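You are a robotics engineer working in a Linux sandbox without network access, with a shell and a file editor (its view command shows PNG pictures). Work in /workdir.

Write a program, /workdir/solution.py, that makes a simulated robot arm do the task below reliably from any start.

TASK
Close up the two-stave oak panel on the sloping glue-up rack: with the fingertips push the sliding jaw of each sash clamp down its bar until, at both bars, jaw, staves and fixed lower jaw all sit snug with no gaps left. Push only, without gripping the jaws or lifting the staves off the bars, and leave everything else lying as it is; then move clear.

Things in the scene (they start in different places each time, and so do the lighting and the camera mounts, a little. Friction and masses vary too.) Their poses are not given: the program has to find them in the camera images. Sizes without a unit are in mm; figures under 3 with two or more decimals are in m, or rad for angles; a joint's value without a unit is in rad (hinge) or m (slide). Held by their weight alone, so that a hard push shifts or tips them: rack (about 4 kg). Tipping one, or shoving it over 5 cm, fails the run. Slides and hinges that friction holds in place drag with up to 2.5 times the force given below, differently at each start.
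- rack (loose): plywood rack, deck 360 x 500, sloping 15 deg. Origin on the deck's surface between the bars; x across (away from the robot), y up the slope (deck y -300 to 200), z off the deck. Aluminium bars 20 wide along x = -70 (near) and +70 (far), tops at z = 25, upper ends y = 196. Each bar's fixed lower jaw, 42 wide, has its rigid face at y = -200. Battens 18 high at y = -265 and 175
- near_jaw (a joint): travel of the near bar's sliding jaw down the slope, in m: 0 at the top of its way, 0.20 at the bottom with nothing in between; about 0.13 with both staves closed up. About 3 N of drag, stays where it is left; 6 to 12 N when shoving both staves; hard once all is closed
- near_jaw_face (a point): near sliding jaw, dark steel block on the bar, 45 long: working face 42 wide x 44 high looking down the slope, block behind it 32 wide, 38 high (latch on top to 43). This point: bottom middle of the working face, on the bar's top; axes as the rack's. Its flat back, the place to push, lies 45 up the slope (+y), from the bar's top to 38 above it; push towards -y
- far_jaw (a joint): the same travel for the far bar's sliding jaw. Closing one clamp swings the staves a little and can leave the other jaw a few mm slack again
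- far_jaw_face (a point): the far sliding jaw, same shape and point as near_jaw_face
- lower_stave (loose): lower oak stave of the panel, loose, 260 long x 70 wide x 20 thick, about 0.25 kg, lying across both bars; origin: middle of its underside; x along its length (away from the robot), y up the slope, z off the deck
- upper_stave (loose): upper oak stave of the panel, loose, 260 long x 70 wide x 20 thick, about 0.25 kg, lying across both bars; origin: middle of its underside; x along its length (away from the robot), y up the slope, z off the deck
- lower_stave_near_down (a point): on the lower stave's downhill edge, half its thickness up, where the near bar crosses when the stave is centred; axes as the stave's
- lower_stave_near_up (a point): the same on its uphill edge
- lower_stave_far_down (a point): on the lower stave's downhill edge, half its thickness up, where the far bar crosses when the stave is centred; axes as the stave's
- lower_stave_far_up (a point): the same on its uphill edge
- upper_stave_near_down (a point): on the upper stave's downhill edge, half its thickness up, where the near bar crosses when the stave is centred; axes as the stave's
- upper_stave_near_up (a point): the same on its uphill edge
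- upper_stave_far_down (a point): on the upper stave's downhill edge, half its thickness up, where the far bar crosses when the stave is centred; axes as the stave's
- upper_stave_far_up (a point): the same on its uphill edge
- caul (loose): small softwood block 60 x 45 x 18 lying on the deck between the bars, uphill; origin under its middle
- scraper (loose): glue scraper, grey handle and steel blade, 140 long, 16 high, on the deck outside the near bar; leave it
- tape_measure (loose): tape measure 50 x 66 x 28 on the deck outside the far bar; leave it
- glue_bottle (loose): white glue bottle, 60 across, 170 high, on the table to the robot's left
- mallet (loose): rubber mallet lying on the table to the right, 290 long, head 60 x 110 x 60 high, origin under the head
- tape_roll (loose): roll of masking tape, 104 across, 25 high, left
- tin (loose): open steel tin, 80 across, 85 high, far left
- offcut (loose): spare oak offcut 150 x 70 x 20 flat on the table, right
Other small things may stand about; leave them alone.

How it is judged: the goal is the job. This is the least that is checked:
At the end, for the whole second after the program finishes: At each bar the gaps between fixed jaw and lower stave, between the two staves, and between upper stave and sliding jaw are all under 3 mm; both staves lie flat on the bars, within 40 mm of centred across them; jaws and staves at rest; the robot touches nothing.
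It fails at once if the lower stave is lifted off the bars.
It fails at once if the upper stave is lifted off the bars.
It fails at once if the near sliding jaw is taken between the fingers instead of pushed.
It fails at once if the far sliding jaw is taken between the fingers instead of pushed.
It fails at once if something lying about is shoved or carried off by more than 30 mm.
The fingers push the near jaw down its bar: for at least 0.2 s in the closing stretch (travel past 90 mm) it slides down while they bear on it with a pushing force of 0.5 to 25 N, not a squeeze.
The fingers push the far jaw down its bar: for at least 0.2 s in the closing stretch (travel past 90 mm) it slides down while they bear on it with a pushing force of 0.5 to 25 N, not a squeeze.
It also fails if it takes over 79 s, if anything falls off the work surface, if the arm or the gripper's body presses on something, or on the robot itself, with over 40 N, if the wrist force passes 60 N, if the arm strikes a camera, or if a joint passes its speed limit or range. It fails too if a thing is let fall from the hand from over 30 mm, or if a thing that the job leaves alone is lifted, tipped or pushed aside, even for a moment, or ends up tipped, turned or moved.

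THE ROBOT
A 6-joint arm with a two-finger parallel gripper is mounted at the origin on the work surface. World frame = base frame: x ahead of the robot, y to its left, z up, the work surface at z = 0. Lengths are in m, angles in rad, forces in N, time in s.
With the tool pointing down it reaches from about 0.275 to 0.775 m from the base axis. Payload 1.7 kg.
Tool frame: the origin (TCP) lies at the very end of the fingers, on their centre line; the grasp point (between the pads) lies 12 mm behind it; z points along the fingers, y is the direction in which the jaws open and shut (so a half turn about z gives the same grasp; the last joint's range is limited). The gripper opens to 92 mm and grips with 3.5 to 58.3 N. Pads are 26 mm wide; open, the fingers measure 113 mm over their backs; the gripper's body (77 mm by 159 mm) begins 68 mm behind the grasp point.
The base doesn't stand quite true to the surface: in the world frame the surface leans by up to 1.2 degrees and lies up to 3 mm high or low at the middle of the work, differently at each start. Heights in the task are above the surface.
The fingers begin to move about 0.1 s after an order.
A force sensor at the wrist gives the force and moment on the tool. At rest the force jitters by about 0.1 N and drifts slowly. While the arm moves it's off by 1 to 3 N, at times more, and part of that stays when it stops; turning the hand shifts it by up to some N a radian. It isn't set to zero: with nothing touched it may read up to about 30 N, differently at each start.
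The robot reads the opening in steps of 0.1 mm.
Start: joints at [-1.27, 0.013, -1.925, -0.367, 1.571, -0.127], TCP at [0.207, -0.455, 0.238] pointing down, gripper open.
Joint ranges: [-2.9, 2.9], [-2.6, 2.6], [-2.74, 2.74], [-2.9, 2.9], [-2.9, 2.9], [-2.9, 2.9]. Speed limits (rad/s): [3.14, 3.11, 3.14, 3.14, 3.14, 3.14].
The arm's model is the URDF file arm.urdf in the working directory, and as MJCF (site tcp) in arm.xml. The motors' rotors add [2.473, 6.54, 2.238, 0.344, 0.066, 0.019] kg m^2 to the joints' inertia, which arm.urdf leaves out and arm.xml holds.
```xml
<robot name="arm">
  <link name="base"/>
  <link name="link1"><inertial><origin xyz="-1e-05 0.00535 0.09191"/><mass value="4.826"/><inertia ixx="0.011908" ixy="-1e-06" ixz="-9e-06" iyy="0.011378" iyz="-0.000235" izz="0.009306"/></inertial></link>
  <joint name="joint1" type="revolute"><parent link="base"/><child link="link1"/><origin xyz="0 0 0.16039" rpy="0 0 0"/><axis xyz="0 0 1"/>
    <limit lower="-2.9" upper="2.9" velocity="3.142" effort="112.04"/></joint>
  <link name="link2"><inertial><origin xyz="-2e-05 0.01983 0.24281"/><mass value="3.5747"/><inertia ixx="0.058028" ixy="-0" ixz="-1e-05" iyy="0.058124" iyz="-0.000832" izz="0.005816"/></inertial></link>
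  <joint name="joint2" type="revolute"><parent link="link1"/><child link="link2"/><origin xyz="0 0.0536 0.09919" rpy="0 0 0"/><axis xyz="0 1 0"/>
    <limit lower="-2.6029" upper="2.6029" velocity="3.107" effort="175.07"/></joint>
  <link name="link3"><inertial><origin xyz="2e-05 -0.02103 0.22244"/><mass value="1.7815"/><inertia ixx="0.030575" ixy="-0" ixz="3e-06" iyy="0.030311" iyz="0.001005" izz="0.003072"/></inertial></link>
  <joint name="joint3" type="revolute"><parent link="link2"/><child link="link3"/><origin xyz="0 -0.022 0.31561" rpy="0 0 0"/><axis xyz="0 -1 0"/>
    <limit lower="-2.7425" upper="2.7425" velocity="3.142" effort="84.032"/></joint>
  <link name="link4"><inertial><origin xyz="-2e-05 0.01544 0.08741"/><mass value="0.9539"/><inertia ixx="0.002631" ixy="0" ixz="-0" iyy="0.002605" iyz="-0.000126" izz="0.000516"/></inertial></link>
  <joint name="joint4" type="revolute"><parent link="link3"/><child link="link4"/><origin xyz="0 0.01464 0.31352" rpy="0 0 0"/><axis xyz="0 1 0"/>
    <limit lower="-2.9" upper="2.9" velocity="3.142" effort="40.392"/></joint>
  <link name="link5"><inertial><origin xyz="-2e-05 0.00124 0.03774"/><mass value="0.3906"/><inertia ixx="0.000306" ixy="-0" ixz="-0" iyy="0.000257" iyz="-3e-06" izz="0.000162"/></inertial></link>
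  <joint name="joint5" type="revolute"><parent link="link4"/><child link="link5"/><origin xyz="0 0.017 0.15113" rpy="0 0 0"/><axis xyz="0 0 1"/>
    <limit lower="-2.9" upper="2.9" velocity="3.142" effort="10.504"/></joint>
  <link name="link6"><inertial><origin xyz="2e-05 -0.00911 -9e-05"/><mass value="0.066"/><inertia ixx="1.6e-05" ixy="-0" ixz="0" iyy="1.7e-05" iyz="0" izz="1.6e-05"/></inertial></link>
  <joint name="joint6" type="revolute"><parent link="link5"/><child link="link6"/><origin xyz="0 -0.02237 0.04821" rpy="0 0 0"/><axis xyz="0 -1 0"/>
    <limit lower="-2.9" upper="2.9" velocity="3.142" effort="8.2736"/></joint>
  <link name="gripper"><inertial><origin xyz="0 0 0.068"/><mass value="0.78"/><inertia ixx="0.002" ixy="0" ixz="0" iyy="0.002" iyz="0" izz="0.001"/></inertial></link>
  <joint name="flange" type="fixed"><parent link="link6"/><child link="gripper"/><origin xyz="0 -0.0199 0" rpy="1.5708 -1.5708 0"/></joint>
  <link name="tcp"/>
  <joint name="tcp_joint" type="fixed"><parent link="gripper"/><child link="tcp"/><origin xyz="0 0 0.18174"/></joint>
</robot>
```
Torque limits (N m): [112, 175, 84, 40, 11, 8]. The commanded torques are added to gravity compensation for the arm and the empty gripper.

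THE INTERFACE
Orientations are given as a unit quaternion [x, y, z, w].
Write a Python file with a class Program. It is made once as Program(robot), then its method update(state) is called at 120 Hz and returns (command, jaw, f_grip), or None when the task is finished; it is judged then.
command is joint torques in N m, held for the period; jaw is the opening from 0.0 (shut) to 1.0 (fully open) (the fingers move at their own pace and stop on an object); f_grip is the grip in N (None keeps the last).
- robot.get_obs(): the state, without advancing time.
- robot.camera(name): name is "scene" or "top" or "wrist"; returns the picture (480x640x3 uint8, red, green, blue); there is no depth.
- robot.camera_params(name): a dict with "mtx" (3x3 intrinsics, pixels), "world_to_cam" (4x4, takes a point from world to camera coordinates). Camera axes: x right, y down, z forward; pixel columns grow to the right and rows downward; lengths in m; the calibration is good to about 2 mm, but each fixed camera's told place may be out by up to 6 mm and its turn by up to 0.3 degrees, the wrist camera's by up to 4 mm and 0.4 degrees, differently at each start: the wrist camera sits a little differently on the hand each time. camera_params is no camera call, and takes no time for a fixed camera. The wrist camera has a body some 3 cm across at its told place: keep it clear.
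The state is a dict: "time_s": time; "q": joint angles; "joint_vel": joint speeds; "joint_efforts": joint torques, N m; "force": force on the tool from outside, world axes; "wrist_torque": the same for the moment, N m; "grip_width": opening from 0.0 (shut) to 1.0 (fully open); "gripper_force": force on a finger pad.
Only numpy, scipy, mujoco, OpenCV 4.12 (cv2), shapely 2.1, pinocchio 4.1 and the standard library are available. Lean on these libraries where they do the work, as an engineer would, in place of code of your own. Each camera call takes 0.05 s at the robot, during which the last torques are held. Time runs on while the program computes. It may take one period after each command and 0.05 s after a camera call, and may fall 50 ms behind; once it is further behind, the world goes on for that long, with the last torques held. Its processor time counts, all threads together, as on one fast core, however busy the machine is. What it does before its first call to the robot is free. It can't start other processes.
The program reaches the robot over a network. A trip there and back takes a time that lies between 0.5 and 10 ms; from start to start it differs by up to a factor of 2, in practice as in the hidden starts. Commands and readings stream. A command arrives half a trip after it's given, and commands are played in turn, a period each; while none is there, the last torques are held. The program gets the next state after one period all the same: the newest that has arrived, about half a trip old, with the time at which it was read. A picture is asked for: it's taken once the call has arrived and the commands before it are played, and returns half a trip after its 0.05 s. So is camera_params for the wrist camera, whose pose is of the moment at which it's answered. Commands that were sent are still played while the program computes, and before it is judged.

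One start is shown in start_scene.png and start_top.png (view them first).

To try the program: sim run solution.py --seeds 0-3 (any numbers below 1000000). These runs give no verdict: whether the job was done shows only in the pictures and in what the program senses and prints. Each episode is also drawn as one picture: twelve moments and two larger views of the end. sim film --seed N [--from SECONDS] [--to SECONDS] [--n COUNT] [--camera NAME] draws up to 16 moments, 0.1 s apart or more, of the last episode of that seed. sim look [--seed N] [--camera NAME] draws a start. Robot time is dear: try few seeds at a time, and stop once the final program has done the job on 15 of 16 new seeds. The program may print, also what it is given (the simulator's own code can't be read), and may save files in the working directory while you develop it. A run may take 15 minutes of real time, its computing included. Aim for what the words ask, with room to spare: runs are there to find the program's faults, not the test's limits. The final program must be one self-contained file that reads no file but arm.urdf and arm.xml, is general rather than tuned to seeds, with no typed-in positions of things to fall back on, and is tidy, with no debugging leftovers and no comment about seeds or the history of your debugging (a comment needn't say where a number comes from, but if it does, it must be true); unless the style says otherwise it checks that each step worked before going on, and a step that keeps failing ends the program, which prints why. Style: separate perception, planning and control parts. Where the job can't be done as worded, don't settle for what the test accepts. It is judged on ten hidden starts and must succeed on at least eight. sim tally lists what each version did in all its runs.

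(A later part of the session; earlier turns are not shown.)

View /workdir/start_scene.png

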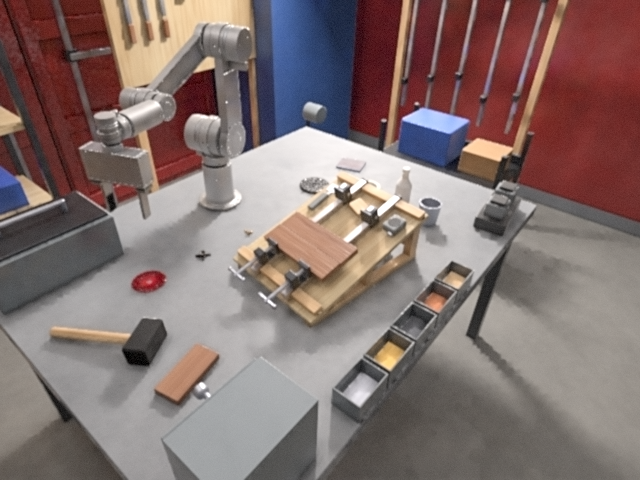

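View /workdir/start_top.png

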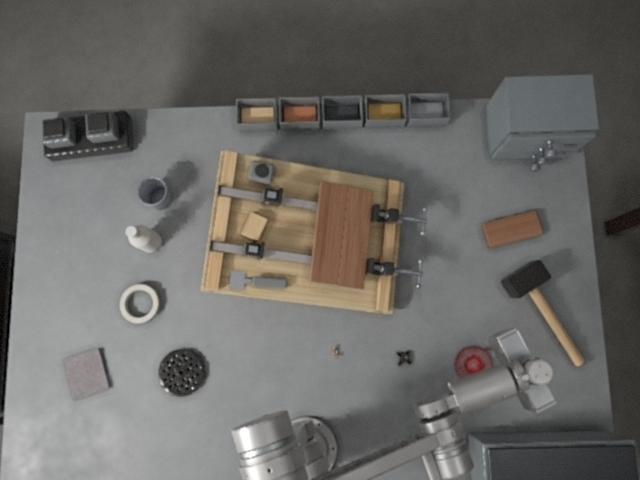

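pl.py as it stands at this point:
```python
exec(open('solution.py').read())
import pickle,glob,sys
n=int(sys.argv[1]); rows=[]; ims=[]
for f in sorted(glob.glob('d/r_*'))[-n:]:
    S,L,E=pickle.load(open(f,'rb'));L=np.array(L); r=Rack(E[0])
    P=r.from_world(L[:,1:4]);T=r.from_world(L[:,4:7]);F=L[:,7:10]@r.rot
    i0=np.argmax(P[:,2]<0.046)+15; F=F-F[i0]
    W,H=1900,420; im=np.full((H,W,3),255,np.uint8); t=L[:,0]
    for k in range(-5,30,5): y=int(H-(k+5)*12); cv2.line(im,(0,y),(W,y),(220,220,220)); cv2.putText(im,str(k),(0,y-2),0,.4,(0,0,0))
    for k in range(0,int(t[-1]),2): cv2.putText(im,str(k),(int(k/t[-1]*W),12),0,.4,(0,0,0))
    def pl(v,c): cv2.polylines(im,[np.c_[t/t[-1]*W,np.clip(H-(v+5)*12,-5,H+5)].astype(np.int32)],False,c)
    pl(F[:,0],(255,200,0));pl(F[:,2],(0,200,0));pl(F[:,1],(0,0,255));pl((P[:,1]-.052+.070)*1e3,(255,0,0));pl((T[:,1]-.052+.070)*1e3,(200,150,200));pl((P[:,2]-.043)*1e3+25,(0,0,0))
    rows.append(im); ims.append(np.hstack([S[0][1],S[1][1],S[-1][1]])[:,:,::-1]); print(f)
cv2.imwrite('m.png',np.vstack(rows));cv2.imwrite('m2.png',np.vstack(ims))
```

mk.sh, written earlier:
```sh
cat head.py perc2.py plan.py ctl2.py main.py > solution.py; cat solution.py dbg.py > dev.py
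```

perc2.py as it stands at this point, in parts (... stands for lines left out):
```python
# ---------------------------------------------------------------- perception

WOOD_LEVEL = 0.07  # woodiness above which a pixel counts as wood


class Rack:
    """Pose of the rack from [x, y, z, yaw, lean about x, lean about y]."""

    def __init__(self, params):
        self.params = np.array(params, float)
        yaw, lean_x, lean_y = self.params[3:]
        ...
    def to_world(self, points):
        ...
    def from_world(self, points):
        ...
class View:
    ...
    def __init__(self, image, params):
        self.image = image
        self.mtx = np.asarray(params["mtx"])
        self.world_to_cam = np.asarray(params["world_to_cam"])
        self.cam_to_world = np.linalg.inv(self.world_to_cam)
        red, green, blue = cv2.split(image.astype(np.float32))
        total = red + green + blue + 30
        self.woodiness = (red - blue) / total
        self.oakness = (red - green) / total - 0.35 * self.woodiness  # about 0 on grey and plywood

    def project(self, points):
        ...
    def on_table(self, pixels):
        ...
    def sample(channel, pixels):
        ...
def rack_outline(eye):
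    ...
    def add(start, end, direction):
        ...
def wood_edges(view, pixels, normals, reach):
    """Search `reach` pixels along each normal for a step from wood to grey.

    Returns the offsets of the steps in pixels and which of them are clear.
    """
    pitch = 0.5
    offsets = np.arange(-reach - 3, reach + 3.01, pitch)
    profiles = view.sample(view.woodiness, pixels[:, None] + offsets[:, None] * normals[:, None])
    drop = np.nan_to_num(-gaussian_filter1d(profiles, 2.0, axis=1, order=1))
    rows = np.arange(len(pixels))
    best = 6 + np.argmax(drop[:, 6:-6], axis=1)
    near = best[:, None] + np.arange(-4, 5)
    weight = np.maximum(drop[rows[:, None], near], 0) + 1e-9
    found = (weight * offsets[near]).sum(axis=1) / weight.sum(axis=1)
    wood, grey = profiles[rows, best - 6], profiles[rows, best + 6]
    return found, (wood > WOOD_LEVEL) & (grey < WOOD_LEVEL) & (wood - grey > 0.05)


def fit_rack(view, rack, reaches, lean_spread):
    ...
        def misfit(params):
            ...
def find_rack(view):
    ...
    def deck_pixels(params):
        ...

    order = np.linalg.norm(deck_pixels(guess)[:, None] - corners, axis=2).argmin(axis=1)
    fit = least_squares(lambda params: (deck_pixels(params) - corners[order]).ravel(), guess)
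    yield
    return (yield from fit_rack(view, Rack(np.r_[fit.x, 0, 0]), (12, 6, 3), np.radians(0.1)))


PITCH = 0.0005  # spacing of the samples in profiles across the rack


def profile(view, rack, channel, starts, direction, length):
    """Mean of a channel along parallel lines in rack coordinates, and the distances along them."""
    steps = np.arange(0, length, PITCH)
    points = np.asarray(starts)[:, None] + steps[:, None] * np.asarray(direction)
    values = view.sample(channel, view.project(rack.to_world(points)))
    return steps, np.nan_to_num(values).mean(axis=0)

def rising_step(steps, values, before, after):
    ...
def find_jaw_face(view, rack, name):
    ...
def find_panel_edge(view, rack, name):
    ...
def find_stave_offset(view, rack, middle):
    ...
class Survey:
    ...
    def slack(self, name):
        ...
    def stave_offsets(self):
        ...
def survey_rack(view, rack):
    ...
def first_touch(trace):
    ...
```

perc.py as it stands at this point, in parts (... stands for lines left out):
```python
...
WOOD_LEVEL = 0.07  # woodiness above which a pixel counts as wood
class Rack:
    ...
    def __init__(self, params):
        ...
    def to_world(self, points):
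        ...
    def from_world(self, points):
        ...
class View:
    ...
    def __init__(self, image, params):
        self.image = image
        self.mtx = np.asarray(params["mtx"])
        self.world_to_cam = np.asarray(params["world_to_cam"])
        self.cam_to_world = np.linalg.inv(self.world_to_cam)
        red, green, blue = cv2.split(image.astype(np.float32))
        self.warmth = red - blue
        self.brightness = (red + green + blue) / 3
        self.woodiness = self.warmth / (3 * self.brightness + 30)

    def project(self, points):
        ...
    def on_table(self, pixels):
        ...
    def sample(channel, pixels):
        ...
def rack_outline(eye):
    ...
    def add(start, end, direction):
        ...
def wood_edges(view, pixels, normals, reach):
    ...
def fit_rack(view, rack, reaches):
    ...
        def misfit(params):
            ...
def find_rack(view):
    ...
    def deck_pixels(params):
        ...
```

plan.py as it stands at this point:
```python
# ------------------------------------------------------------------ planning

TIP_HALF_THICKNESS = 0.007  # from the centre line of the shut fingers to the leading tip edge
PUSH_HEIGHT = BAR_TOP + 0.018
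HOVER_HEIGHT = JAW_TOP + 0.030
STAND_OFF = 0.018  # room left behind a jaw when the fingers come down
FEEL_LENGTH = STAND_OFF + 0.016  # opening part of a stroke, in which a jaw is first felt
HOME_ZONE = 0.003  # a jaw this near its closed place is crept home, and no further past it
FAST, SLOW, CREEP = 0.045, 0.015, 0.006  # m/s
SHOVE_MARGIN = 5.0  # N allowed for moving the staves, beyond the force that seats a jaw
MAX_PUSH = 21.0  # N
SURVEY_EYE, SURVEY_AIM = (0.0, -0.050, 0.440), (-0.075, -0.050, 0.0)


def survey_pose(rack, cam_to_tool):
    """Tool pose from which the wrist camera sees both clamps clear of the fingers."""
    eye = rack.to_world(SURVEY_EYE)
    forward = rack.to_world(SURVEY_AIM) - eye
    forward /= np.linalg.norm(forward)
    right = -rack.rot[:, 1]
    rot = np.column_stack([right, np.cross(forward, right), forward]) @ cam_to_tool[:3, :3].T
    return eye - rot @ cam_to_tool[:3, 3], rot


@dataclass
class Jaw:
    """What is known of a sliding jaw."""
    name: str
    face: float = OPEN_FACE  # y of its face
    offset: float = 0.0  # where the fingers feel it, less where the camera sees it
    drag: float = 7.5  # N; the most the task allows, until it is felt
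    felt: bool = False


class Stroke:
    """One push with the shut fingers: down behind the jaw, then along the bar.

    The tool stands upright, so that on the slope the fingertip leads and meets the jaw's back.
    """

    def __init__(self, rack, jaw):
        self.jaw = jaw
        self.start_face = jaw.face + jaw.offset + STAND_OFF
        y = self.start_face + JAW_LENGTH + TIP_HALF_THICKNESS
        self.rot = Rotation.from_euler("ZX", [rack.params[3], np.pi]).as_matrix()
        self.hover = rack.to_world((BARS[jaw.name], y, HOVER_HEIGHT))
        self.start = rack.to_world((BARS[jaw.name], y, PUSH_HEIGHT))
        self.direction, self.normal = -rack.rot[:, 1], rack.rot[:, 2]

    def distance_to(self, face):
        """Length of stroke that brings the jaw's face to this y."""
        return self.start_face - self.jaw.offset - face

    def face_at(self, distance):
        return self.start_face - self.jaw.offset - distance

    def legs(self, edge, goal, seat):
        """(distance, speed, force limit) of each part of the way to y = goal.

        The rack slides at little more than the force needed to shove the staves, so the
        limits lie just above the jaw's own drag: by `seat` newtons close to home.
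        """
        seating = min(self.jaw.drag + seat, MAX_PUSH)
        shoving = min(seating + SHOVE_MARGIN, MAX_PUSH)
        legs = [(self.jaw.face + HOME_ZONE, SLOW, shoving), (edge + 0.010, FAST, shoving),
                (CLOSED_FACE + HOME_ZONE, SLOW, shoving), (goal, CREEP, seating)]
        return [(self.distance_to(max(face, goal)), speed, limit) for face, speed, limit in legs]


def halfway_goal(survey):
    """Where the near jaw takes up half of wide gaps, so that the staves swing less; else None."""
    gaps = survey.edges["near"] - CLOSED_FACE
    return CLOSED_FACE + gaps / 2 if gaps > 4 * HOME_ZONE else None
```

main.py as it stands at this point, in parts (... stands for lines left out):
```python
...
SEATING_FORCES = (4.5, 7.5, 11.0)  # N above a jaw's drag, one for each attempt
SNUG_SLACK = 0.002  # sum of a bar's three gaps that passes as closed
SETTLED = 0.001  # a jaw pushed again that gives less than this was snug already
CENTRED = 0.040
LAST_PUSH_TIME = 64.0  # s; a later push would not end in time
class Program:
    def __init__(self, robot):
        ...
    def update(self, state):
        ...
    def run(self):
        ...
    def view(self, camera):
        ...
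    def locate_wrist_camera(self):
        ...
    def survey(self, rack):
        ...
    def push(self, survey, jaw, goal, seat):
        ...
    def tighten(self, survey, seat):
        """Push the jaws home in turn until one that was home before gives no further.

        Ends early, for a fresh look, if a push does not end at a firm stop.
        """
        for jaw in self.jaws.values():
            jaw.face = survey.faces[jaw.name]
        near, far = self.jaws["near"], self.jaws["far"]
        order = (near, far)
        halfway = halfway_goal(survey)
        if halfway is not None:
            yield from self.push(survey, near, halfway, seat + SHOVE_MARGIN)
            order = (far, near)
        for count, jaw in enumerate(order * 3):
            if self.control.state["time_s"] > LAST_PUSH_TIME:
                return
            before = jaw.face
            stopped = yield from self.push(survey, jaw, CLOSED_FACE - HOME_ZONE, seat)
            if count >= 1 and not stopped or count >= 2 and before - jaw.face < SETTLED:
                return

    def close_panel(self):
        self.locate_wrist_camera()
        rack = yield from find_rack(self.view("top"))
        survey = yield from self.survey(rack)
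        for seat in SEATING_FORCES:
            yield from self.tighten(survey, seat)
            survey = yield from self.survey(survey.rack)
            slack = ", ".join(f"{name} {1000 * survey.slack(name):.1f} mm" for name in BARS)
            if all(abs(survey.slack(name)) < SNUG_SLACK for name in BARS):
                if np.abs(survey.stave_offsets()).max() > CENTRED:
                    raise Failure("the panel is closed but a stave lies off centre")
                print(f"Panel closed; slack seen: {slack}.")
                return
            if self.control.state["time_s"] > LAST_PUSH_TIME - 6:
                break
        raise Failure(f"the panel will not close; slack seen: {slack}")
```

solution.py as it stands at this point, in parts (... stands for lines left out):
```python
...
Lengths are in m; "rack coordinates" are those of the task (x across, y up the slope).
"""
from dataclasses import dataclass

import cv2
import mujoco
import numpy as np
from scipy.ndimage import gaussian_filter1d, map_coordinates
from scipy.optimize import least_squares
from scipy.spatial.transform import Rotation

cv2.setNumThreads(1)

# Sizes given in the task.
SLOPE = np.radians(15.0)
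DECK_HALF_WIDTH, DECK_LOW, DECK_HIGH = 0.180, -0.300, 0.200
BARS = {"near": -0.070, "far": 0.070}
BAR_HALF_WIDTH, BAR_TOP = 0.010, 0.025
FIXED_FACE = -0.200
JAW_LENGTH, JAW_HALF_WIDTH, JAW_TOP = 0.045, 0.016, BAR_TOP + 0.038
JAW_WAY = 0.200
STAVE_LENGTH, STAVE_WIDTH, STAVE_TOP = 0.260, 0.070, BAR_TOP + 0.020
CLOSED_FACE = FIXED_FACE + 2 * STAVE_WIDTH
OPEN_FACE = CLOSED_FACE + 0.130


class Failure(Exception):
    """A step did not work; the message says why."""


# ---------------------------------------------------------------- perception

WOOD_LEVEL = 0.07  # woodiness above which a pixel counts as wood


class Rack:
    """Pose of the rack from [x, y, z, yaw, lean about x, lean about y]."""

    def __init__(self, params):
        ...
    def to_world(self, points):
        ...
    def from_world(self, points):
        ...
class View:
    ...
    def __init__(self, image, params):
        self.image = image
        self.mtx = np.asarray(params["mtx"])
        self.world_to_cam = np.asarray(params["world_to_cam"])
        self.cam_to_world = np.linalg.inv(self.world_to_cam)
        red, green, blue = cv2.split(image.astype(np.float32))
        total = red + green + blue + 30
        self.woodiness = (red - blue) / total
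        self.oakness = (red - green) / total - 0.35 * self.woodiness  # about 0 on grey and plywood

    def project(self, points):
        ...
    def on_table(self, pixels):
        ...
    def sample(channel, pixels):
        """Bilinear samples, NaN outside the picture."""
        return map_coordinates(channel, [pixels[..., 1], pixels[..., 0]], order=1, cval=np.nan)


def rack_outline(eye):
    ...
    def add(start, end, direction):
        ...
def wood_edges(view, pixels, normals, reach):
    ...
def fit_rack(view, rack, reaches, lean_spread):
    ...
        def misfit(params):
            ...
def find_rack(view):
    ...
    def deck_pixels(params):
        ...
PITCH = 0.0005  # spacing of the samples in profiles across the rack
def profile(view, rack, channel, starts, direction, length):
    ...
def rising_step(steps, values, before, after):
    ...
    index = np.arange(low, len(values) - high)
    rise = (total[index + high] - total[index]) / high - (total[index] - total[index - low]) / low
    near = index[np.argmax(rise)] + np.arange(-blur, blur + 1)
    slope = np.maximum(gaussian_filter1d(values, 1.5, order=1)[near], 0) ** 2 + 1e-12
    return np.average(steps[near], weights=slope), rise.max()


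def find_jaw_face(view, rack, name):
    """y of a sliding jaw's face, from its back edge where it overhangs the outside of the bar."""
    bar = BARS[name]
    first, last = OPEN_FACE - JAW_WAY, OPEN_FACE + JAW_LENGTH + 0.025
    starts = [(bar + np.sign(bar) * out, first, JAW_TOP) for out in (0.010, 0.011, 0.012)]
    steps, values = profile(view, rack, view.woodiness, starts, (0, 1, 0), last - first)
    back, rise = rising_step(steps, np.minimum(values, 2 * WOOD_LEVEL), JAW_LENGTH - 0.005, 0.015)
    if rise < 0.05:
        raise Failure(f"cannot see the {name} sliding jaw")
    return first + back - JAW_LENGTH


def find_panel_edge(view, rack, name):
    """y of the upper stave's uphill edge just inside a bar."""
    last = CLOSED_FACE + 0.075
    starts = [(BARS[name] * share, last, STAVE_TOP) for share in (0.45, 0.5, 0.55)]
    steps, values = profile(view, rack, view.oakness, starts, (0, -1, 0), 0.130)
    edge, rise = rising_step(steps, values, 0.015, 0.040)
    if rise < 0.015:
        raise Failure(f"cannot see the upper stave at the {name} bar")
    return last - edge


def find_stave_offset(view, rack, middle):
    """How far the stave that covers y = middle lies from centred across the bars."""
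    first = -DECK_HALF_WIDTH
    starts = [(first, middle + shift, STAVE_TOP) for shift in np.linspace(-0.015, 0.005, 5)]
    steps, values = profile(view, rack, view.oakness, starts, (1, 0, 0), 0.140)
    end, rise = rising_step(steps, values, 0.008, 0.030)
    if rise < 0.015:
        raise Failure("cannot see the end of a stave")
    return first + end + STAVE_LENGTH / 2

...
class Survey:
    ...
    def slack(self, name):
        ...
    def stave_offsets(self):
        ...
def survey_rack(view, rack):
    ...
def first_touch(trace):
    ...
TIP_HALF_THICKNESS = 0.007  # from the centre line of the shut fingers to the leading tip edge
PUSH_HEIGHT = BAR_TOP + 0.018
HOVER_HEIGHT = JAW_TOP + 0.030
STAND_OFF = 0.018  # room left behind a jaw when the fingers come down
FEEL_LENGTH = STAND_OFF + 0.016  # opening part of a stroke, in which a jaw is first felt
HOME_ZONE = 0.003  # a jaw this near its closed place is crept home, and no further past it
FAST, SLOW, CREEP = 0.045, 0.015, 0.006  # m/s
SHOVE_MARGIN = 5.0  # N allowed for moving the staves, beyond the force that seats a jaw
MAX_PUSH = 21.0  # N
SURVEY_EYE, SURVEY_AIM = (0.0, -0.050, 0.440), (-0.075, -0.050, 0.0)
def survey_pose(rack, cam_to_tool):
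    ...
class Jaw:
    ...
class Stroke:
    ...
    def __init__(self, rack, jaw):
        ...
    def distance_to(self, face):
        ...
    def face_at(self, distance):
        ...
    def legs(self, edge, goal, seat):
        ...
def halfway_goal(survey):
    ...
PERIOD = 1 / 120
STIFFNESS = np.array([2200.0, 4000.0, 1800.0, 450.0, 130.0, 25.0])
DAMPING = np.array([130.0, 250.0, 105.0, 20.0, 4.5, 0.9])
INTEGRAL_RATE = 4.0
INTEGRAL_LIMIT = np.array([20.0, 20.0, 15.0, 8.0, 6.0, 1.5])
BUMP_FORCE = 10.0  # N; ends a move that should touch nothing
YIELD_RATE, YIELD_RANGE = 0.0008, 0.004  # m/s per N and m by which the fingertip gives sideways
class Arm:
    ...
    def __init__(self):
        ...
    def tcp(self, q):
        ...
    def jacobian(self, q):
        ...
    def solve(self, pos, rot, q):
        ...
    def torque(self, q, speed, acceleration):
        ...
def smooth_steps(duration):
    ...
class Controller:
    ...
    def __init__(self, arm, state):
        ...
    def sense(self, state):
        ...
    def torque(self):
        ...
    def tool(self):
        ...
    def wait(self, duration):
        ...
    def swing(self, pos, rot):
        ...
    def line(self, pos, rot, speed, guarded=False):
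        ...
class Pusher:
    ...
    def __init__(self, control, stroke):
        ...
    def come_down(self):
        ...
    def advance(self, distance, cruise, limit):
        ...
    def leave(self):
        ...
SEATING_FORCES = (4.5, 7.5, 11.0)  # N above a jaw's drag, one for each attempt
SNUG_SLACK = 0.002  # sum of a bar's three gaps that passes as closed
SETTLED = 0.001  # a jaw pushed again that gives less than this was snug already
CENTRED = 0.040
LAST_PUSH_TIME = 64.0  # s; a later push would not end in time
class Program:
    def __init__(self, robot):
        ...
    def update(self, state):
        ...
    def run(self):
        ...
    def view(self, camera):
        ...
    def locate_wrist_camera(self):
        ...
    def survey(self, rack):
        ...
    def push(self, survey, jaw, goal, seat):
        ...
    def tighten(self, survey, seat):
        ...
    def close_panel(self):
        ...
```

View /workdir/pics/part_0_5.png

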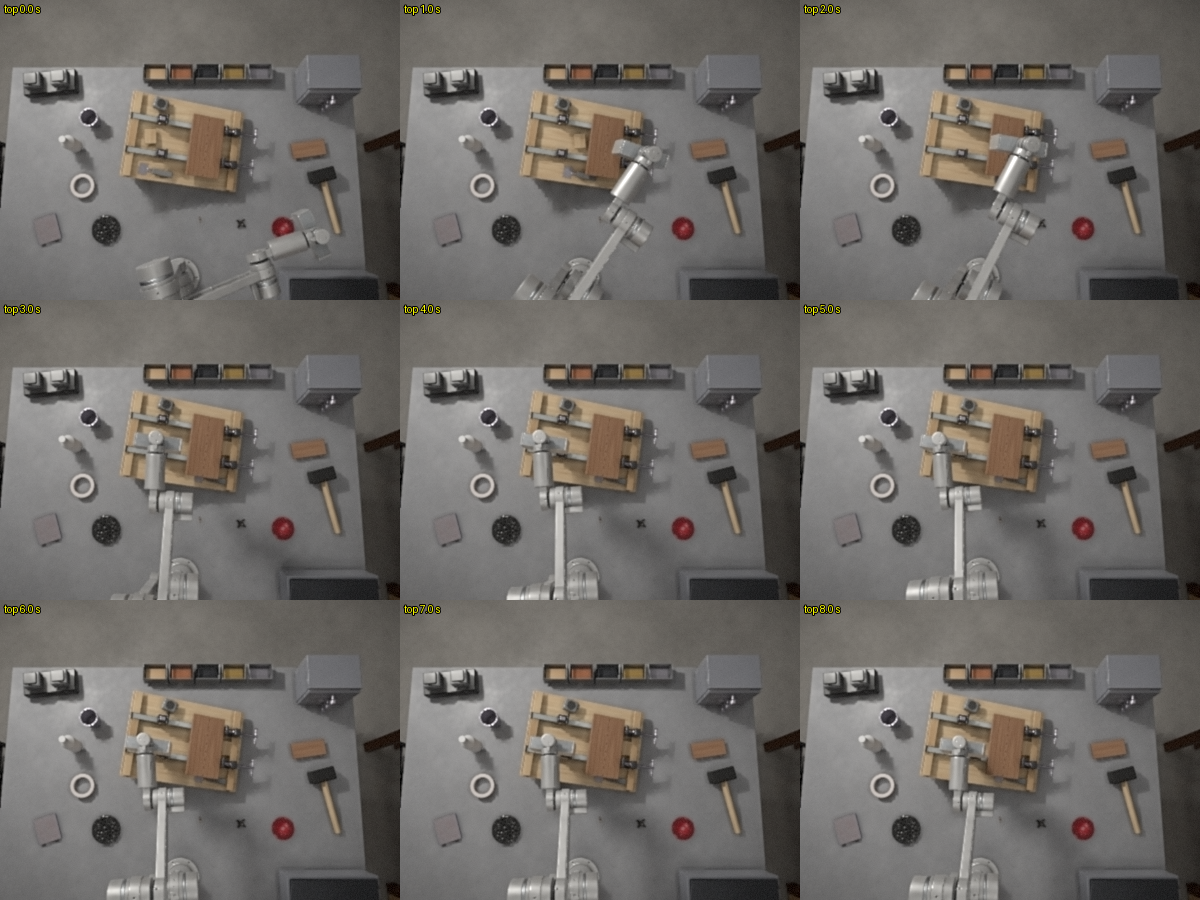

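```bash
cd /workdir; python3 - <<'E'
s=open('perc2.py').read()
a=s.index("def find_jaw_face"); b=s.index("def find_panel_edge")
s=s[:a]+'''def find_jaw_face(view, rack, name):
    """y of a sliding jaw's face, from its latch: a bright patch with dark steel all round it."""
    first = OPEN_FACE - JAW_WAY

    def brightness(offsets):
        starts = [(BARS[name] + offset, first, LATCH_TOP) for offset in offsets]
        return profile(view, rack, view.log_brightness, starts, (0, 1, 0), JAW_WAY + JAW_LENGTH + 0.02)

    def mean_around(values, shift, length):
        return np.roll(uniform_filter1d(values, int(length / PITCH)), -int(shift / PITCH))

    steps, middle = brightness(np.linspace(-0.004, 0.004, 5))
    half = LATCH_LENGTH / 2
    rims = [mean_around(middle, side * (half + 0.003), 0.003) for side in (-1, 1)]
    rims += [mean_around(brightness([side * 0.0105, side * 0.012])[1], 0, LATCH_LENGTH)
             for side in (-1, 1)]
    latch = mean_around(middle, 0, LATCH_LENGTH - 0.004)
    contrast = latch - (np.max(rims, axis=0) + np.mean(rims, axis=0)) / 2
    best = np.argmax(contrast)
    if contrast[best] < 0.2:
        raise Failure(f"cannot see the {name} sliding jaw")
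    near = np.abs(steps - steps[best]) < half + 0.004
    share = np.clip(1 + 2 * (middle[near] - latch[best] + contrast[best] / 4) / contrast[best], 0, 1)
    view.c=contrast[best], np.max(contrast[np.abs(steps - steps[best]) > .012]), share.sum()*PITCH
    return first + np.average(steps[near], weights=share) - LATCH_MIDDLE


'''+s[b:]
s=s.replace("        self.woodiness = (red","        self.log_brightness = np.log(total)\n        self.woodiness = (red")
s=s.replace("WOOD_LEVEL = 0.07 ","LATCH_LENGTH, LATCH_MIDDLE = 0.022, 0.027  # measured in wrist pictures; middle from the jaw's face\nWOOD_LEVEL = 0.07 ")
open('perc2.py','w').write(s)
s=open('head.py').read()
s=s.replace("map_coordinates","map_coordinates, uniform_filter1d").replace("JAW_LENGTH, JAW_HALF_WIDTH, JAW_TOP = 0.045, 0.016, BAR_TOP + 0.038","JAW_LENGTH, JAW_TOP, LATCH_TOP = 0.045, BAR_TOP + 0.038, BAR_TOP + 0.043")
open('head.py','w').write(s)
E
sh mk.sh; cat > z2.py <<'E'
exec(open('solution.py').read())
import pickle,glob,sys
np.set_printoptions(precision=2,suppress=True,linewidth=170)
def go(g):
    try:
        while True: next(g)
    except StopIteration as e: return e.value
for f in sorted(glob.glob('d/r_*')):
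    S,L,E=pickle.load(open(f,'rb')); print(f)
    for k in range(len(E)):
        v=View(*S[k+1][1:]); sv=go(survey_rack(v,Rack(E[k]))); r=sv.rack; o=[]
        for n,b in BARS.items():
            y=find_jaw_face(v,r,n)
            st,val=profile(v,r,v.woodiness,[(b+x,-.215,STAVE_TOP) for x in (-.01,-.005,0,.005,.01)],(0,1,0),.05)
            lo=rising_step(st,val,.008,.015)[0]-.215
            o+=[y*1e3,sv.edges[n]*1e3,lo*1e3,*v.c[:2],v.c[2]*1e3]
        print(np.array(o))
E
python3 z2.py
```

```text
d/r_1799214615590837923.pkl
[  52.86  -59.55 -208.23    0.66    0.07   22.93   61.37  -60.15 -208.32    0.78    0.04   21.7 ]
[ -58.99  -59.12 -208.66    0.78    0.05   21.42  -59.03  -58.87 -208.63    0.78    0.02   21.2 ]
d/r_1799214626409661664.pkl
[  49.67  -59.61 -206.45    0.81    0.03   22.3    32.99  -60.07 -206.16    0.78    0.05   22.33]
[ -58.31  -58.64 -208.08    0.76    0.03   21.41  -58.17  -59.06 -207.86    0.82    0.05   21.62]
d/r_1799214776125212987.pkl
[  49.67  -59.61 -206.45    0.81    0.03   22.3    32.99  -60.07 -206.16    0.78    0.05   22.33]
[ -58.78  -59.17 -207.81    0.75    0.04   21.51  -58.74  -59.5  -207.55    0.83    0.05   21.63]
d/r_1799214776411838344.pkl
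[  52.86  -59.55 -208.23    0.66    0.07   22.93   61.37  -60.15 -208.32    0.78    0.04   21.7 ]
[ -59.53  -60.27 -208.36    0.76    0.05   21.35  -59.86  -60.01 -208.44    0.78    0.03   21.27]
d/r_1799214776870881868.pkl
[  28.96  -58.42 -207.91    1.04    0.14   21.43   25.17  -59.47 -207.94    1.04    0.02   21.06]
[ -58.64  -57.86 -208.18    0.9     0.06   21.41  -58.81  -58.54 -208.13    0.93    0.04   20.93]
d/r_1799214790675564959.pkl
[  27.9   -61.34 -207.91    0.9     0.05   21.25   43.08  -60.99 -206.91    0.74    0.07   22.46]
[ -61.5   -61.44 -209.08    0.9     0.02   20.85  -61.27  -61.15 -208.59    0.91    0.05   21.62]
[ -61.85  -61.82 -209.08    0.9     0.02   20.89  -61.39  -61.42 -208.59    0.96    0.05   21.76]
[ -61.71  -61.78 -208.98    0.89    0.02   20.82  -61.35  -60.94 -208.77    0.96    0.05   21.56]
```

```bash
cd /workdir; cat > z3.py <<'E'
exec(open('solution.py').read())
import pickle,glob,sys
np.set_printoptions(precision=4,suppress=True,linewidth=170)
def go(g):
    try:
        while True: next(g)
    except StopIteration as e: return e.value
class V(View):
    k=0
    def project(self, points):
        cam = points @ self.world_to_cam[:3, :3].T + self.world_to_cam[:3, 3]
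        u=cam[...,:2]/cam[...,2:]; u=u*(1+self.k*(u**2).sum(-1,keepdims=True))
        return u*self.mtx[0,0]+self.mtx[:2,2]
ims=[]
for f in sorted(glob.glob('d/r_*'))[2:]:
    S,L,E=pickle.load(open(f,'rb')); print(f)
    for k in range(2):
        v=V(*S[k+1][1:]); rack=Rack(E[k])
        points, outward = rack_outline(rack.from_world(v.cam_to_world[:3, 3]))
        pixels = v.project(rack.to_world(points))
        along = v.project(rack.to_world(points + 0.001 * np.cross(outward, (0, 0, 1)))) - pixels
        normals = np.c_[along[:, 1], -along[:, 0]] / np.linalg.norm(along, axis=1, keepdims=True)
        off, c = wood_edges(v, pixels, normals, 4)
        T=(pixels+off[:,None]*normals)[c]
        if k:
            im=v.image[:,:,::-1].copy()
            for p,n,o in zip(pixels[c],normals[c],off[c]): cv2.line(im,tuple(p.astype(int)),tuple((p+n*o*15).astype(int)),(0,255,0))
            ims.append(im)
        def mis(p):
            v.k=p[6]; return np.r_[((v.project(Rack(p[:6]).to_world(points[c]))-T)*normals[c]).sum(1),p[4:6]/.012,p[6]/.05]
        r=least_squares(mis,np.r_[rack.params,0],loss='cauchy',f_scale=.7,x_scale=.01); v.k=r.x[6]; R=Rack(r.x[:6])
        print(r.x,r.cost,[round(1e3*g(v,R,n),1) for g in (find_jaw_face,find_panel_edge) for n in BARS])
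cv2.imwrite('m.png',np.vstack([np.hstack(ims[:2]),np.hstack(ims[2:4])]))
E
python3 z3.py
```

View /workdir/m.png

```text
d/r_1799214776125212987.pkl
[ 0.5316 -0.0785  0.1125  0.0474  0.0084 -0.0218 -0.0028] 8.215272420536643 [np.float64(49.4), np.float64(33.0), np.float64(-59.6), np.float64(-60.0)]
[ 0.5316 -0.0788  0.1123  0.0478  0.0101 -0.0209 -0.0032] 7.958491077950531 [np.float64(-58.9), np.float64(-58.8), np.float64(-59.2), np.float64(-59.6)]
d/r_1799214776411838344.pkl
[ 0.5838 -0.0271  0.1139 -0.2487 -0.0069  0.009  -0.0091] 10.9201400902513 [np.float64(52.5), np.float64(61.3), np.float64(-59.5), np.float64(-59.9)]
[ 0.5837 -0.0272  0.1143 -0.2496 -0.0069  0.0067 -0.0108] 9.736158073316105 [np.float64(-59.8), np.float64(-60.1), np.float64(-60.4), np.float64(-60.1)]
d/r_1799214776870881868.pkl
[ 0.56   -0.0607  0.1187 -0.0754  0.0082  0.0089 -0.0035] 11.30526662458539 [np.float64(28.9), np.float64(25.1), np.float64(-58.4), np.float64(-59.5)]
[ 0.56   -0.0615  0.1194 -0.0773  0.0106  0.0058 -0.0103] 10.36067087708072 [np.float64(-58.7), np.float64(-58.9), np.float64(-57.8), np.float64(-58.5)]
d/r_1799214790675564959.pkl
[ 0.5769  0.0235  0.1129 -0.1324  0.0124  0.0009  0.0129] 15.863432460733756 [np.float64(27.7), np.float64(42.7), np.float64(-61.8), np.float64(-61.6)]
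[ 0.5767  0.0231  0.1119 -0.1322  0.0155  0.0008  0.0156] 15.309712592875828 [np.float64(-61.2), np.float64(-60.9), np.float64(-61.3), np.float64(-60.9)]
```

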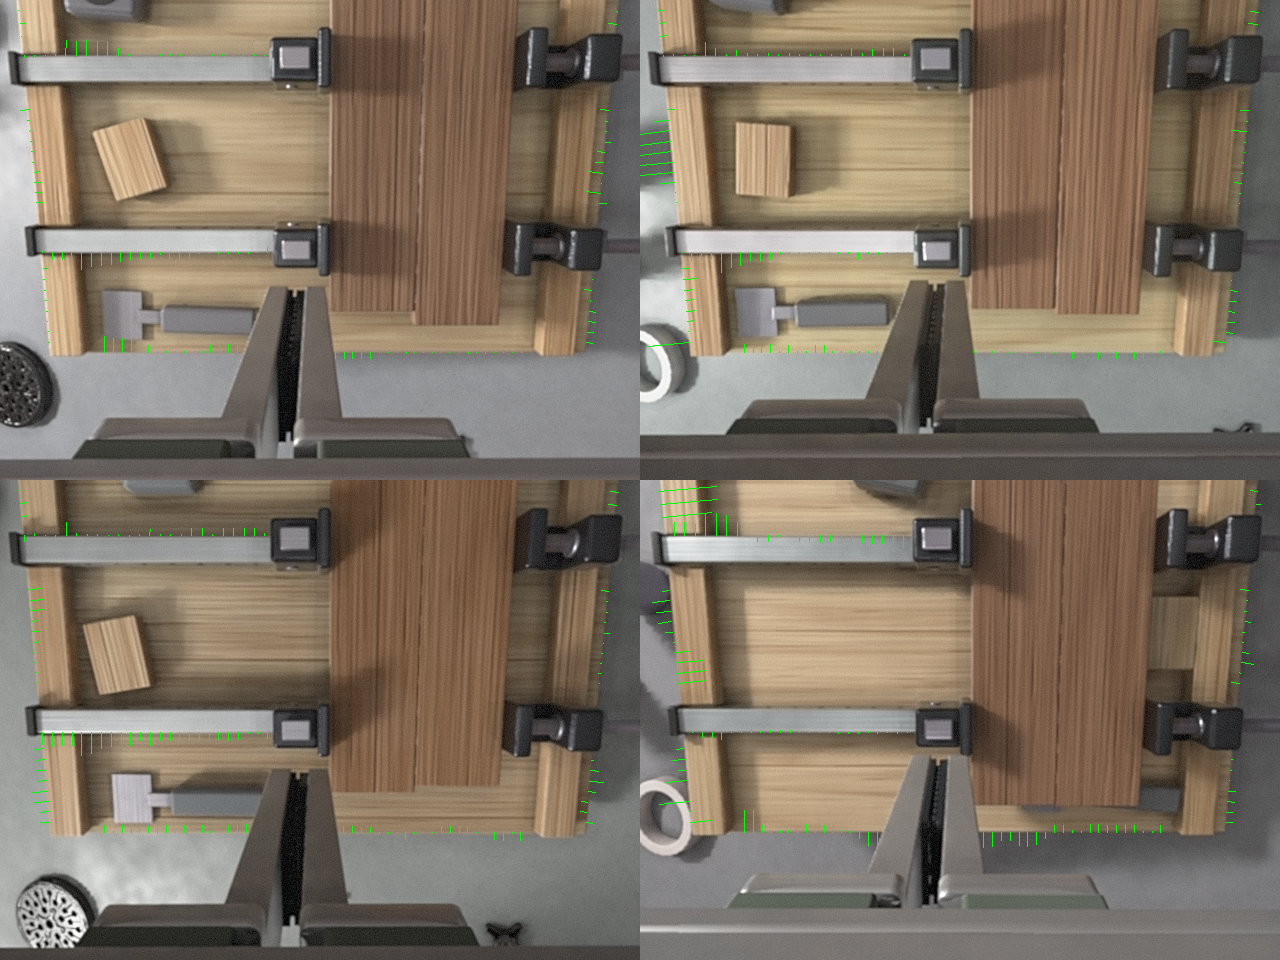

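```bash
cd /workdir; python3 - <<'E'
s=open('perc2.py').read()
s=s.replace("        self.woodiness = (red - blue) / total","        self.warmth = red - blue\n        self.woodiness = self.warmth / total")
a=s.index("    profiles = view.sample("); b=s.index("    wood, grey =")
s=s[:a]+'''    lines = pixels[:, None] + offsets[:, None] * normals[:, None]
    profiles = view.sample(view.woodiness, lines)

    def drop(values):
        return np.nan_to_num(-gaussian_filter1d(values, 2.0, axis=1, order=1))

    rows = np.arange(len(pixels))
    best = 6 + np.argmax(drop(profiles)[:, 6:-6], axis=1)
    # The plain colour difference places the step; a ratio leans towards its darker side.
    near = best[:, None] + np.arange(-6, 7)
    weight = np.maximum(drop(view.sample(view.warmth, lines))[rows[:, None], near], 0) ** 2 + 1e-9
    found = (weight * offsets[near]).sum(axis=1) / weight.sum(axis=1)
'''+s[b:]
open('perc2.py','w').write(s)
E
sh mk.sh; python3 z2.py; python3 z3.py
```

```text
d/r_1799214615590837923.pkl
[  53.04  -59.08 -208.19    0.67    0.07   22.52   61.83  -59.62 -208.13    0.77    0.04   21.65]
[ -59.    -59.18 -208.88    0.78    0.05   21.43  -59.11  -58.95 -208.88    0.78    0.02   21.25]
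d/r_1799214626409661664.pkl
[  49.7   -59.41 -206.48    0.81    0.03   22.24   33.11  -59.88 -206.14    0.77    0.06   22.21]
[ -58.47  -58.82 -208.24    0.76    0.03   21.32  -58.42  -59.31 -208.15    0.83    0.05   21.55]
d/r_1799214776125212987.pkl
[  49.7   -59.41 -206.48    0.81    0.03   22.24   33.11  -59.88 -206.14    0.77    0.06   22.21]
[ -58.57  -59.04 -207.86    0.74    0.04   21.47  -58.58  -59.35 -207.52    0.84    0.05   21.66]
d/r_1799214776411838344.pkl
[  53.04  -59.08 -208.19    0.67    0.07   22.52   61.83  -59.62 -208.13    0.77    0.04   21.65]
[ -59.06  -59.87 -208.39    0.76    0.05   21.38  -59.36  -59.66 -208.36    0.78    0.03   21.25]
d/r_1799214776870881868.pkl
[  28.67  -58.88 -208.1     1.04    0.14   21.42   25.05  -59.74 -208.22    1.05    0.02   21.07]
[ -59.06  -58.33 -208.43    0.9     0.06   21.4   -59.18  -58.93 -208.49    0.94    0.03   20.91]
d/r_1799214790675564959.pkl
[  29.32  -60.28 -207.74    0.91    0.07   21.28   44.62  -59.92 -206.71    0.74    0.07   22.42]
[ -60.42  -60.56 -209.01    0.91    0.02   21.01  -60.03  -60.19 -208.45    0.91    0.05   21.84]
[ -60.08  -60.23 -208.92    0.9     0.02   20.97  -59.42  -59.81 -208.2     0.95    0.05   21.79]
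[ -60.43  -60.65 -209.01    0.89    0.02   20.93  -59.93  -59.83 -208.6     0.95    0.05   21.67]
d/r_1799214776125212987.pkl
[ 0.5317 -0.0785  0.1123  0.0474  0.013  -0.0211  0.0004] 7.9985189764152205 [np.float64(49.7), np.float64(33.5), np.float64(-59.3), np.float64(-59.7)]
[ 0.5317 -0.0789  0.1121  0.0475  0.0143 -0.021   0.0003] 7.4809578081096335 [np.float64(-58.5), np.float64(-58.4), np.float64(-59.0), np.float64(-59.3)]
d/r_1799214776411838344.pkl
[ 0.5837 -0.0271  0.1134 -0.2491 -0.0025  0.0086 -0.0054] 8.030573565803476 [np.float64(52.9), np.float64(61.5), np.float64(-59.1), np.float64(-59.6)]
[ 0.5837 -0.0273  0.1142 -0.2496 -0.003   0.006  -0.0097] 6.9207341414628365 [np.float64(-59.4), np.float64(-59.7), np.float64(-60.1), np.float64(-59.9)]
d/r_1799214776870881868.pkl
[ 0.56   -0.0603  0.1182 -0.0746  0.0084  0.0133 -0.0006] 6.744621083172506 [np.float64(28.7), np.float64(25.0), np.float64(-58.9), np.float64(-59.7)]
[ 0.5599 -0.0608  0.1185 -0.0757  0.0102  0.012  -0.0041] 6.4057500482654195 [np.float64(-59.1), np.float64(-59.3), np.float64(-58.3), np.float64(-59.0)]
d/r_1799214790675564959.pkl
[ 0.577   0.0225  0.1123 -0.1336  0.0185  0.0001  0.0046] 9.503514751257686 [np.float64(29.3), np.float64(44.6), np.float64(-60.4), np.float64(-60.1)]
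[ 0.5769  0.0221  0.1123 -0.1334  0.0189 -0.0006  0.0026] 9.231761878426857 [np.float64(-60.3), np.float64(-59.8), np.float64(-60.4), np.float64(-60.1)]
```

```bash
cd /workdir; python3 - <<'E'
import re
s=open('perc2.py').read()
s=re.sub(r"    view\.c=.*\n","",s)
s=s.replace("0.022, 0.027  # measured in wrist pictures; middle from the jaw's face","0.022, 0.0275  # measured in wrist pictures; middle from the face")
s=s.replace('''    first = OPEN_FACE - JAW_WAY

''','''    first, length = OPEN_FACE - JAW_WAY, JAW_WAY + JAW_LENGTH + 0.020

''').replace("(0, 1, 0), JAW_WAY + JAW_LENGTH + 0.02)","(0, 1, 0), length)")
s=s.replace('''shift, length):
        return np.roll(uniform_filter1d(values, int(length / PITCH))''','''shift, span):
        return np.roll(uniform_filter1d(values, int(span / PITCH))''')
s=s.replace("    near = np.abs(steps - steps[best])","    # The centroid of the patch, clipped so that highlights do not pull it.\n    near = np.abs(steps - steps[best])")
s=s.replace("PITCH = 0.0005  # spacing of the samples in profiles across the rack\n\n\n","")
s=s.replace("counts as wood\n","counts as wood\nPITCH = 0.0005  # spacing of the samples in profiles along the rack\n")
open('perc2.py','w').write(s)
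s=open('plan.py').read()
s=s.replace("TIP_HALF_THICKNESS = 0.007","TIP_HALF_THICKNESS = 0.009")
s=s.replace("is crept home, and no further past it\n","is crept home\nOVERRUN = 0.005  # a stroke ends this far past the closed place if nothing stops it\n")
open('plan.py','w').write(s)
s=open('main.py').read()
s=s.replace("CLOSED_FACE - HOME_ZONE, seat","CLOSED_FACE - OVERRUN, seat")
s=s.replace("all(abs(survey.slack(name)) < SNUG_SLACK for","all(-OVERRUN < survey.slack(name) < SNUG_SLACK for")
open('main.py','w').write(s)
E
sh mk.sh; sim run dev.py --seeds 10-17 | grep -v drawn; python3 pl.py 8;  python3 -c "
import cv2,numpy as np
m=cv2.imread('m2.png');m=cv2.resize(m,None,fx=.5,fy=.5,interpolation=cv2.INTER_AREA);cv2.imwrite('m2.png',np.hstack([m[:960],m[960:]]))"
```

View /workdir/m2.png

```text
seed 10: ran (29.01 s)
  peaks (forces smoothed over 0.04 s; joint_speed as a share of its limit): {'wrist_N': 11.55, 'joint_speed': 0.32}
  printed:
    survey t=1.8 [ 0.5829 -0.0791  0.1136 -0.2096  0.0095  0.0119] {'near': 47.5, 'far': 47.1} {'near': -59.2, 'far': -60.1} [ 1.  -1.4]
    push t=11.2 near 47.5 -> -59.6 True off -3.3 drag 4.3
    push t=20.4 far 47.1 -> -61.1 True off -2.0 drag 2.2
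    push t=25.7 near -59.6 -> -59.6 True off -3.3 drag 4.3
    survey t=27.4 [ 0.5825 -0.0802  0.1129 -0.2113  0.0138  0.0126] {'near': -59.1, 'far': -59.2} {'near': -58.6, 'far': -58.8} [ 1.3 -1. ]
    Panel closed; slack seen: near 0.9 mm, far 0.8 mm.
    d/r_1799214973940790885.pkl
seed 11: ran (27.91 s)
  peaks (forces smoothed over 0.04 s; joint_speed as a share of its limit): {'wrist_N': 9.59, 'joint_speed': 0.35}
  printed:
    survey t=1.8 [ 0.5323 -0.0306  0.1073 -0.2837 -0.0094 -0.0095] {'near': 24.3, 'far': 34.7} {'near': -60.7, 'far': -60.6} [-6.9  8.6]
    push t=10.5 near 24.3 -> -60.5 True off 3.7 drag 4.0
    push t=19.2 far 34.7 -> -60.5 True off 3.8 drag 3.7
    push t=24.6 near -60.5 -> -60.5 True off 3.7 drag 4.0
    survey t=26.3 [ 0.5323 -0.0309  0.1072 -0.2848 -0.008  -0.0097] {'near': -60.3, 'far': -60.2} {'near': -60.3, 'far': -60.2} [-6.9  8.6]
    Panel closed; slack seen: near -0.3 mm, far -0.2 mm.
    d/r_1799214973682625300.pkl
seed 12: ran (28.44 s)
  peaks (forces smoothed over 0.04 s; joint_speed as a share of its limit): {'wrist_N': 8.97, 'joint_speed': 0.35}
  printed:
    survey t=2.1 [ 0.5427  0.0511  0.1165 -0.1962  0.0006 -0.017 ] {'near': 23.9, 'far': 33.5} {'near': -59.3, 'far': -58.6} [-3.   8.1]
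    push t=11.0 near 23.9 -> -60.6 True off 0.7 drag 4.1
    push t=19.7 far 33.5 -> -60.3 True off 0.9 drag 3.8
    push t=25.2 near -60.6 -> -60.6 True off 0.7 drag 4.1
    survey t=26.8 [ 0.5425  0.051   0.1173 -0.1978  0.0009 -0.0231] {'near': -60.4, 'far': -60.0} {'near': -59.5, 'far': -58.8} [-2.6  8.5]
    Panel closed; slack seen: near -0.4 mm, far 0.0 mm.
    d/r_1799214973104323889.pkl
seed 13: ran (29.34 s)
  peaks (forces smoothed over 0.04 s; joint_speed as a share of its limit): {'wrist_N': 10.24, 'joint_speed': 0.35}
  printed:
    survey t=2.0 [ 5.790e-01  2.990e-02  1.141e-01 -1.467e-01 -3.000e-04  7.700e-03] {'near': 62.8, 'far': 39.7} {'near': -60.7, 'far': -60.8} [-32.5   7.7]
    push t=11.8 near 62.8 -> -61.0 True off 4.4 drag 4.9
    push t=20.6 far 39.7 -> -60.2 True off 3.8 drag 4.7
    push t=26.1 near -61.0 -> -61.1 True off 4.4 drag 4.9
    survey t=27.7 [ 0.5788  0.0296  0.1145 -0.1477  0.0014  0.0034] {'near': -60.7, 'far': -60.4} {'near': -60.6, 'far': -60.4} [-31.8   7.8]
    Panel closed; slack seen: near -0.7 mm, far -0.4 mm.
    d/r_1799214975101009274.pkl
seed 14: ran (28.77 s)
  peaks (forces smoothed over 0.04 s; joint_speed as a share of its limit): {'wrist_N': 11.14, 'joint_speed': 0.35}
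  printed:
    survey t=1.9 [ 0.573  -0.0549  0.1141  0.2137 -0.0053 -0.0126] {'near': 36.1, 'far': 55.2} {'near': -60.4, 'far': -60.5} [ 2.9 -0.7]
    push t=11.0 near 36.1 -> -60.8 True off 1.5 drag 4.6
    push t=20.2 far 55.2 -> -60.8 True off 1.8 drag 3.7
    push t=25.5 near -60.8 -> -60.8 True off 1.5 drag 4.6
    survey t=27.2 [ 0.573  -0.0555  0.1141  0.2129 -0.0018 -0.014 ] {'near': -60.1, 'far': -59.9} {'near': -59.7, 'far': -58.7} [ 3.2 -0.5]
    Panel closed; slack seen: near -0.1 mm, far 0.1 mm.
    d/r_1799214998907593538.pkl
seed 15: ran (29.43 s)
  peaks (forces smoothed over 0.04 s; joint_speed as a share of its limit): {'wrist_N': 9.26, 'joint_speed': 0.35}
  printed:
    survey t=2.1 [ 0.5669  0.0293  0.1156 -0.2737  0.0173  0.0057] {'near': 37.7, 'far': 52.2} {'near': -60.6, 'far': -60.5} [ 1.2 -1.6]
    push t=11.4 near 37.7 -> -61.2 True off -2.9 drag 4.3
    push t=20.7 far 52.2 -> -60.6 True off -3.3 drag 2.8
    push t=26.1 near -61.2 -> -61.2 True off -2.9 drag 4.3
    survey t=27.8 [ 0.5667  0.029   0.1158 -0.2738  0.0193  0.0048] {'near': -60.8, 'far': -60.7} {'near': -60.2, 'far': -60.1} [ 1.1 -1.5]
    Panel closed; slack seen: near -0.8 mm, far -0.7 mm.
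    d/r_1799215001086281975.pkl
seed 16: ran (29.42 s)
  peaks (forces smoothed over 0.04 s; joint_speed as a share of its limit): {'wrist_N': 13.5, 'joint_speed': 0.35}
  printed:
    survey t=1.8 [ 0.5583 -0.0425  0.1178 -0.095  -0.006   0.0006] {'near': 37.0, 'far': 69.3} {'near': -58.0, 'far': -59.2} [ 2.3 -8.4]
    push t=11.1 near 37.0 -> -60.7 True off 1.7 drag 6.1
    push t=20.8 far 69.3 -> -60.7 True off 2.2 drag 4.9
    push t=26.1 near -60.7 -> -60.7 True off 1.7 drag 6.1
    survey t=27.8 [ 0.5581 -0.0429  0.1175 -0.0951 -0.0031  0.    ] {'near': -59.5, 'far': -59.4} {'near': -58.6, 'far': -57.7} [ 1.8 -8.2]
    Panel closed; slack seen: near 0.5 mm, far 0.6 mm.
    d/r_1799215002319987673.pkl
seed 17: ran (29.52 s)
  peaks (forces smoothed over 0.04 s; joint_speed as a share of its limit): {'wrist_N': 12.92, 'joint_speed': 0.32}
  printed:
    survey t=1.8 [ 0.5781 -0.0943  0.1165 -0.0851  0.0145 -0.0029] {'near': 69.1, 'far': 53.5} {'near': -60.1, 'far': -60.5} [-4.8  4.9]
    push t=11.6 near 69.1 -> -60.2 True off 0.8 drag 6.0
    push t=20.9 far 53.5 -> -61.1 True off 2.6 drag 3.0
    push t=26.2 near -60.2 -> -60.2 True off 0.8 drag 6.0
    survey t=27.9 [ 0.578  -0.0946  0.1166 -0.086   0.0162 -0.0049] {'near': -60.2, 'far': -60.3} {'near': -59.9, 'far': -59.9} [-5.5  5.1]
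    Panel closed; slack seen: near -0.2 mm, far -0.3 mm.
    d/r_1799215003058507574.pkl
8 run
d/r_1799214973104323889.pkl
d/r_1799214973682625300.pkl
d/r_1799214973940790885.pkl
d/r_1799214975101009274.pkl
d/r_1799214998907593538.pkl
d/r_1799215001086281975.pkl
d/r_1799215002319987673.pkl
d/r_1799215003058507574.pkl
```

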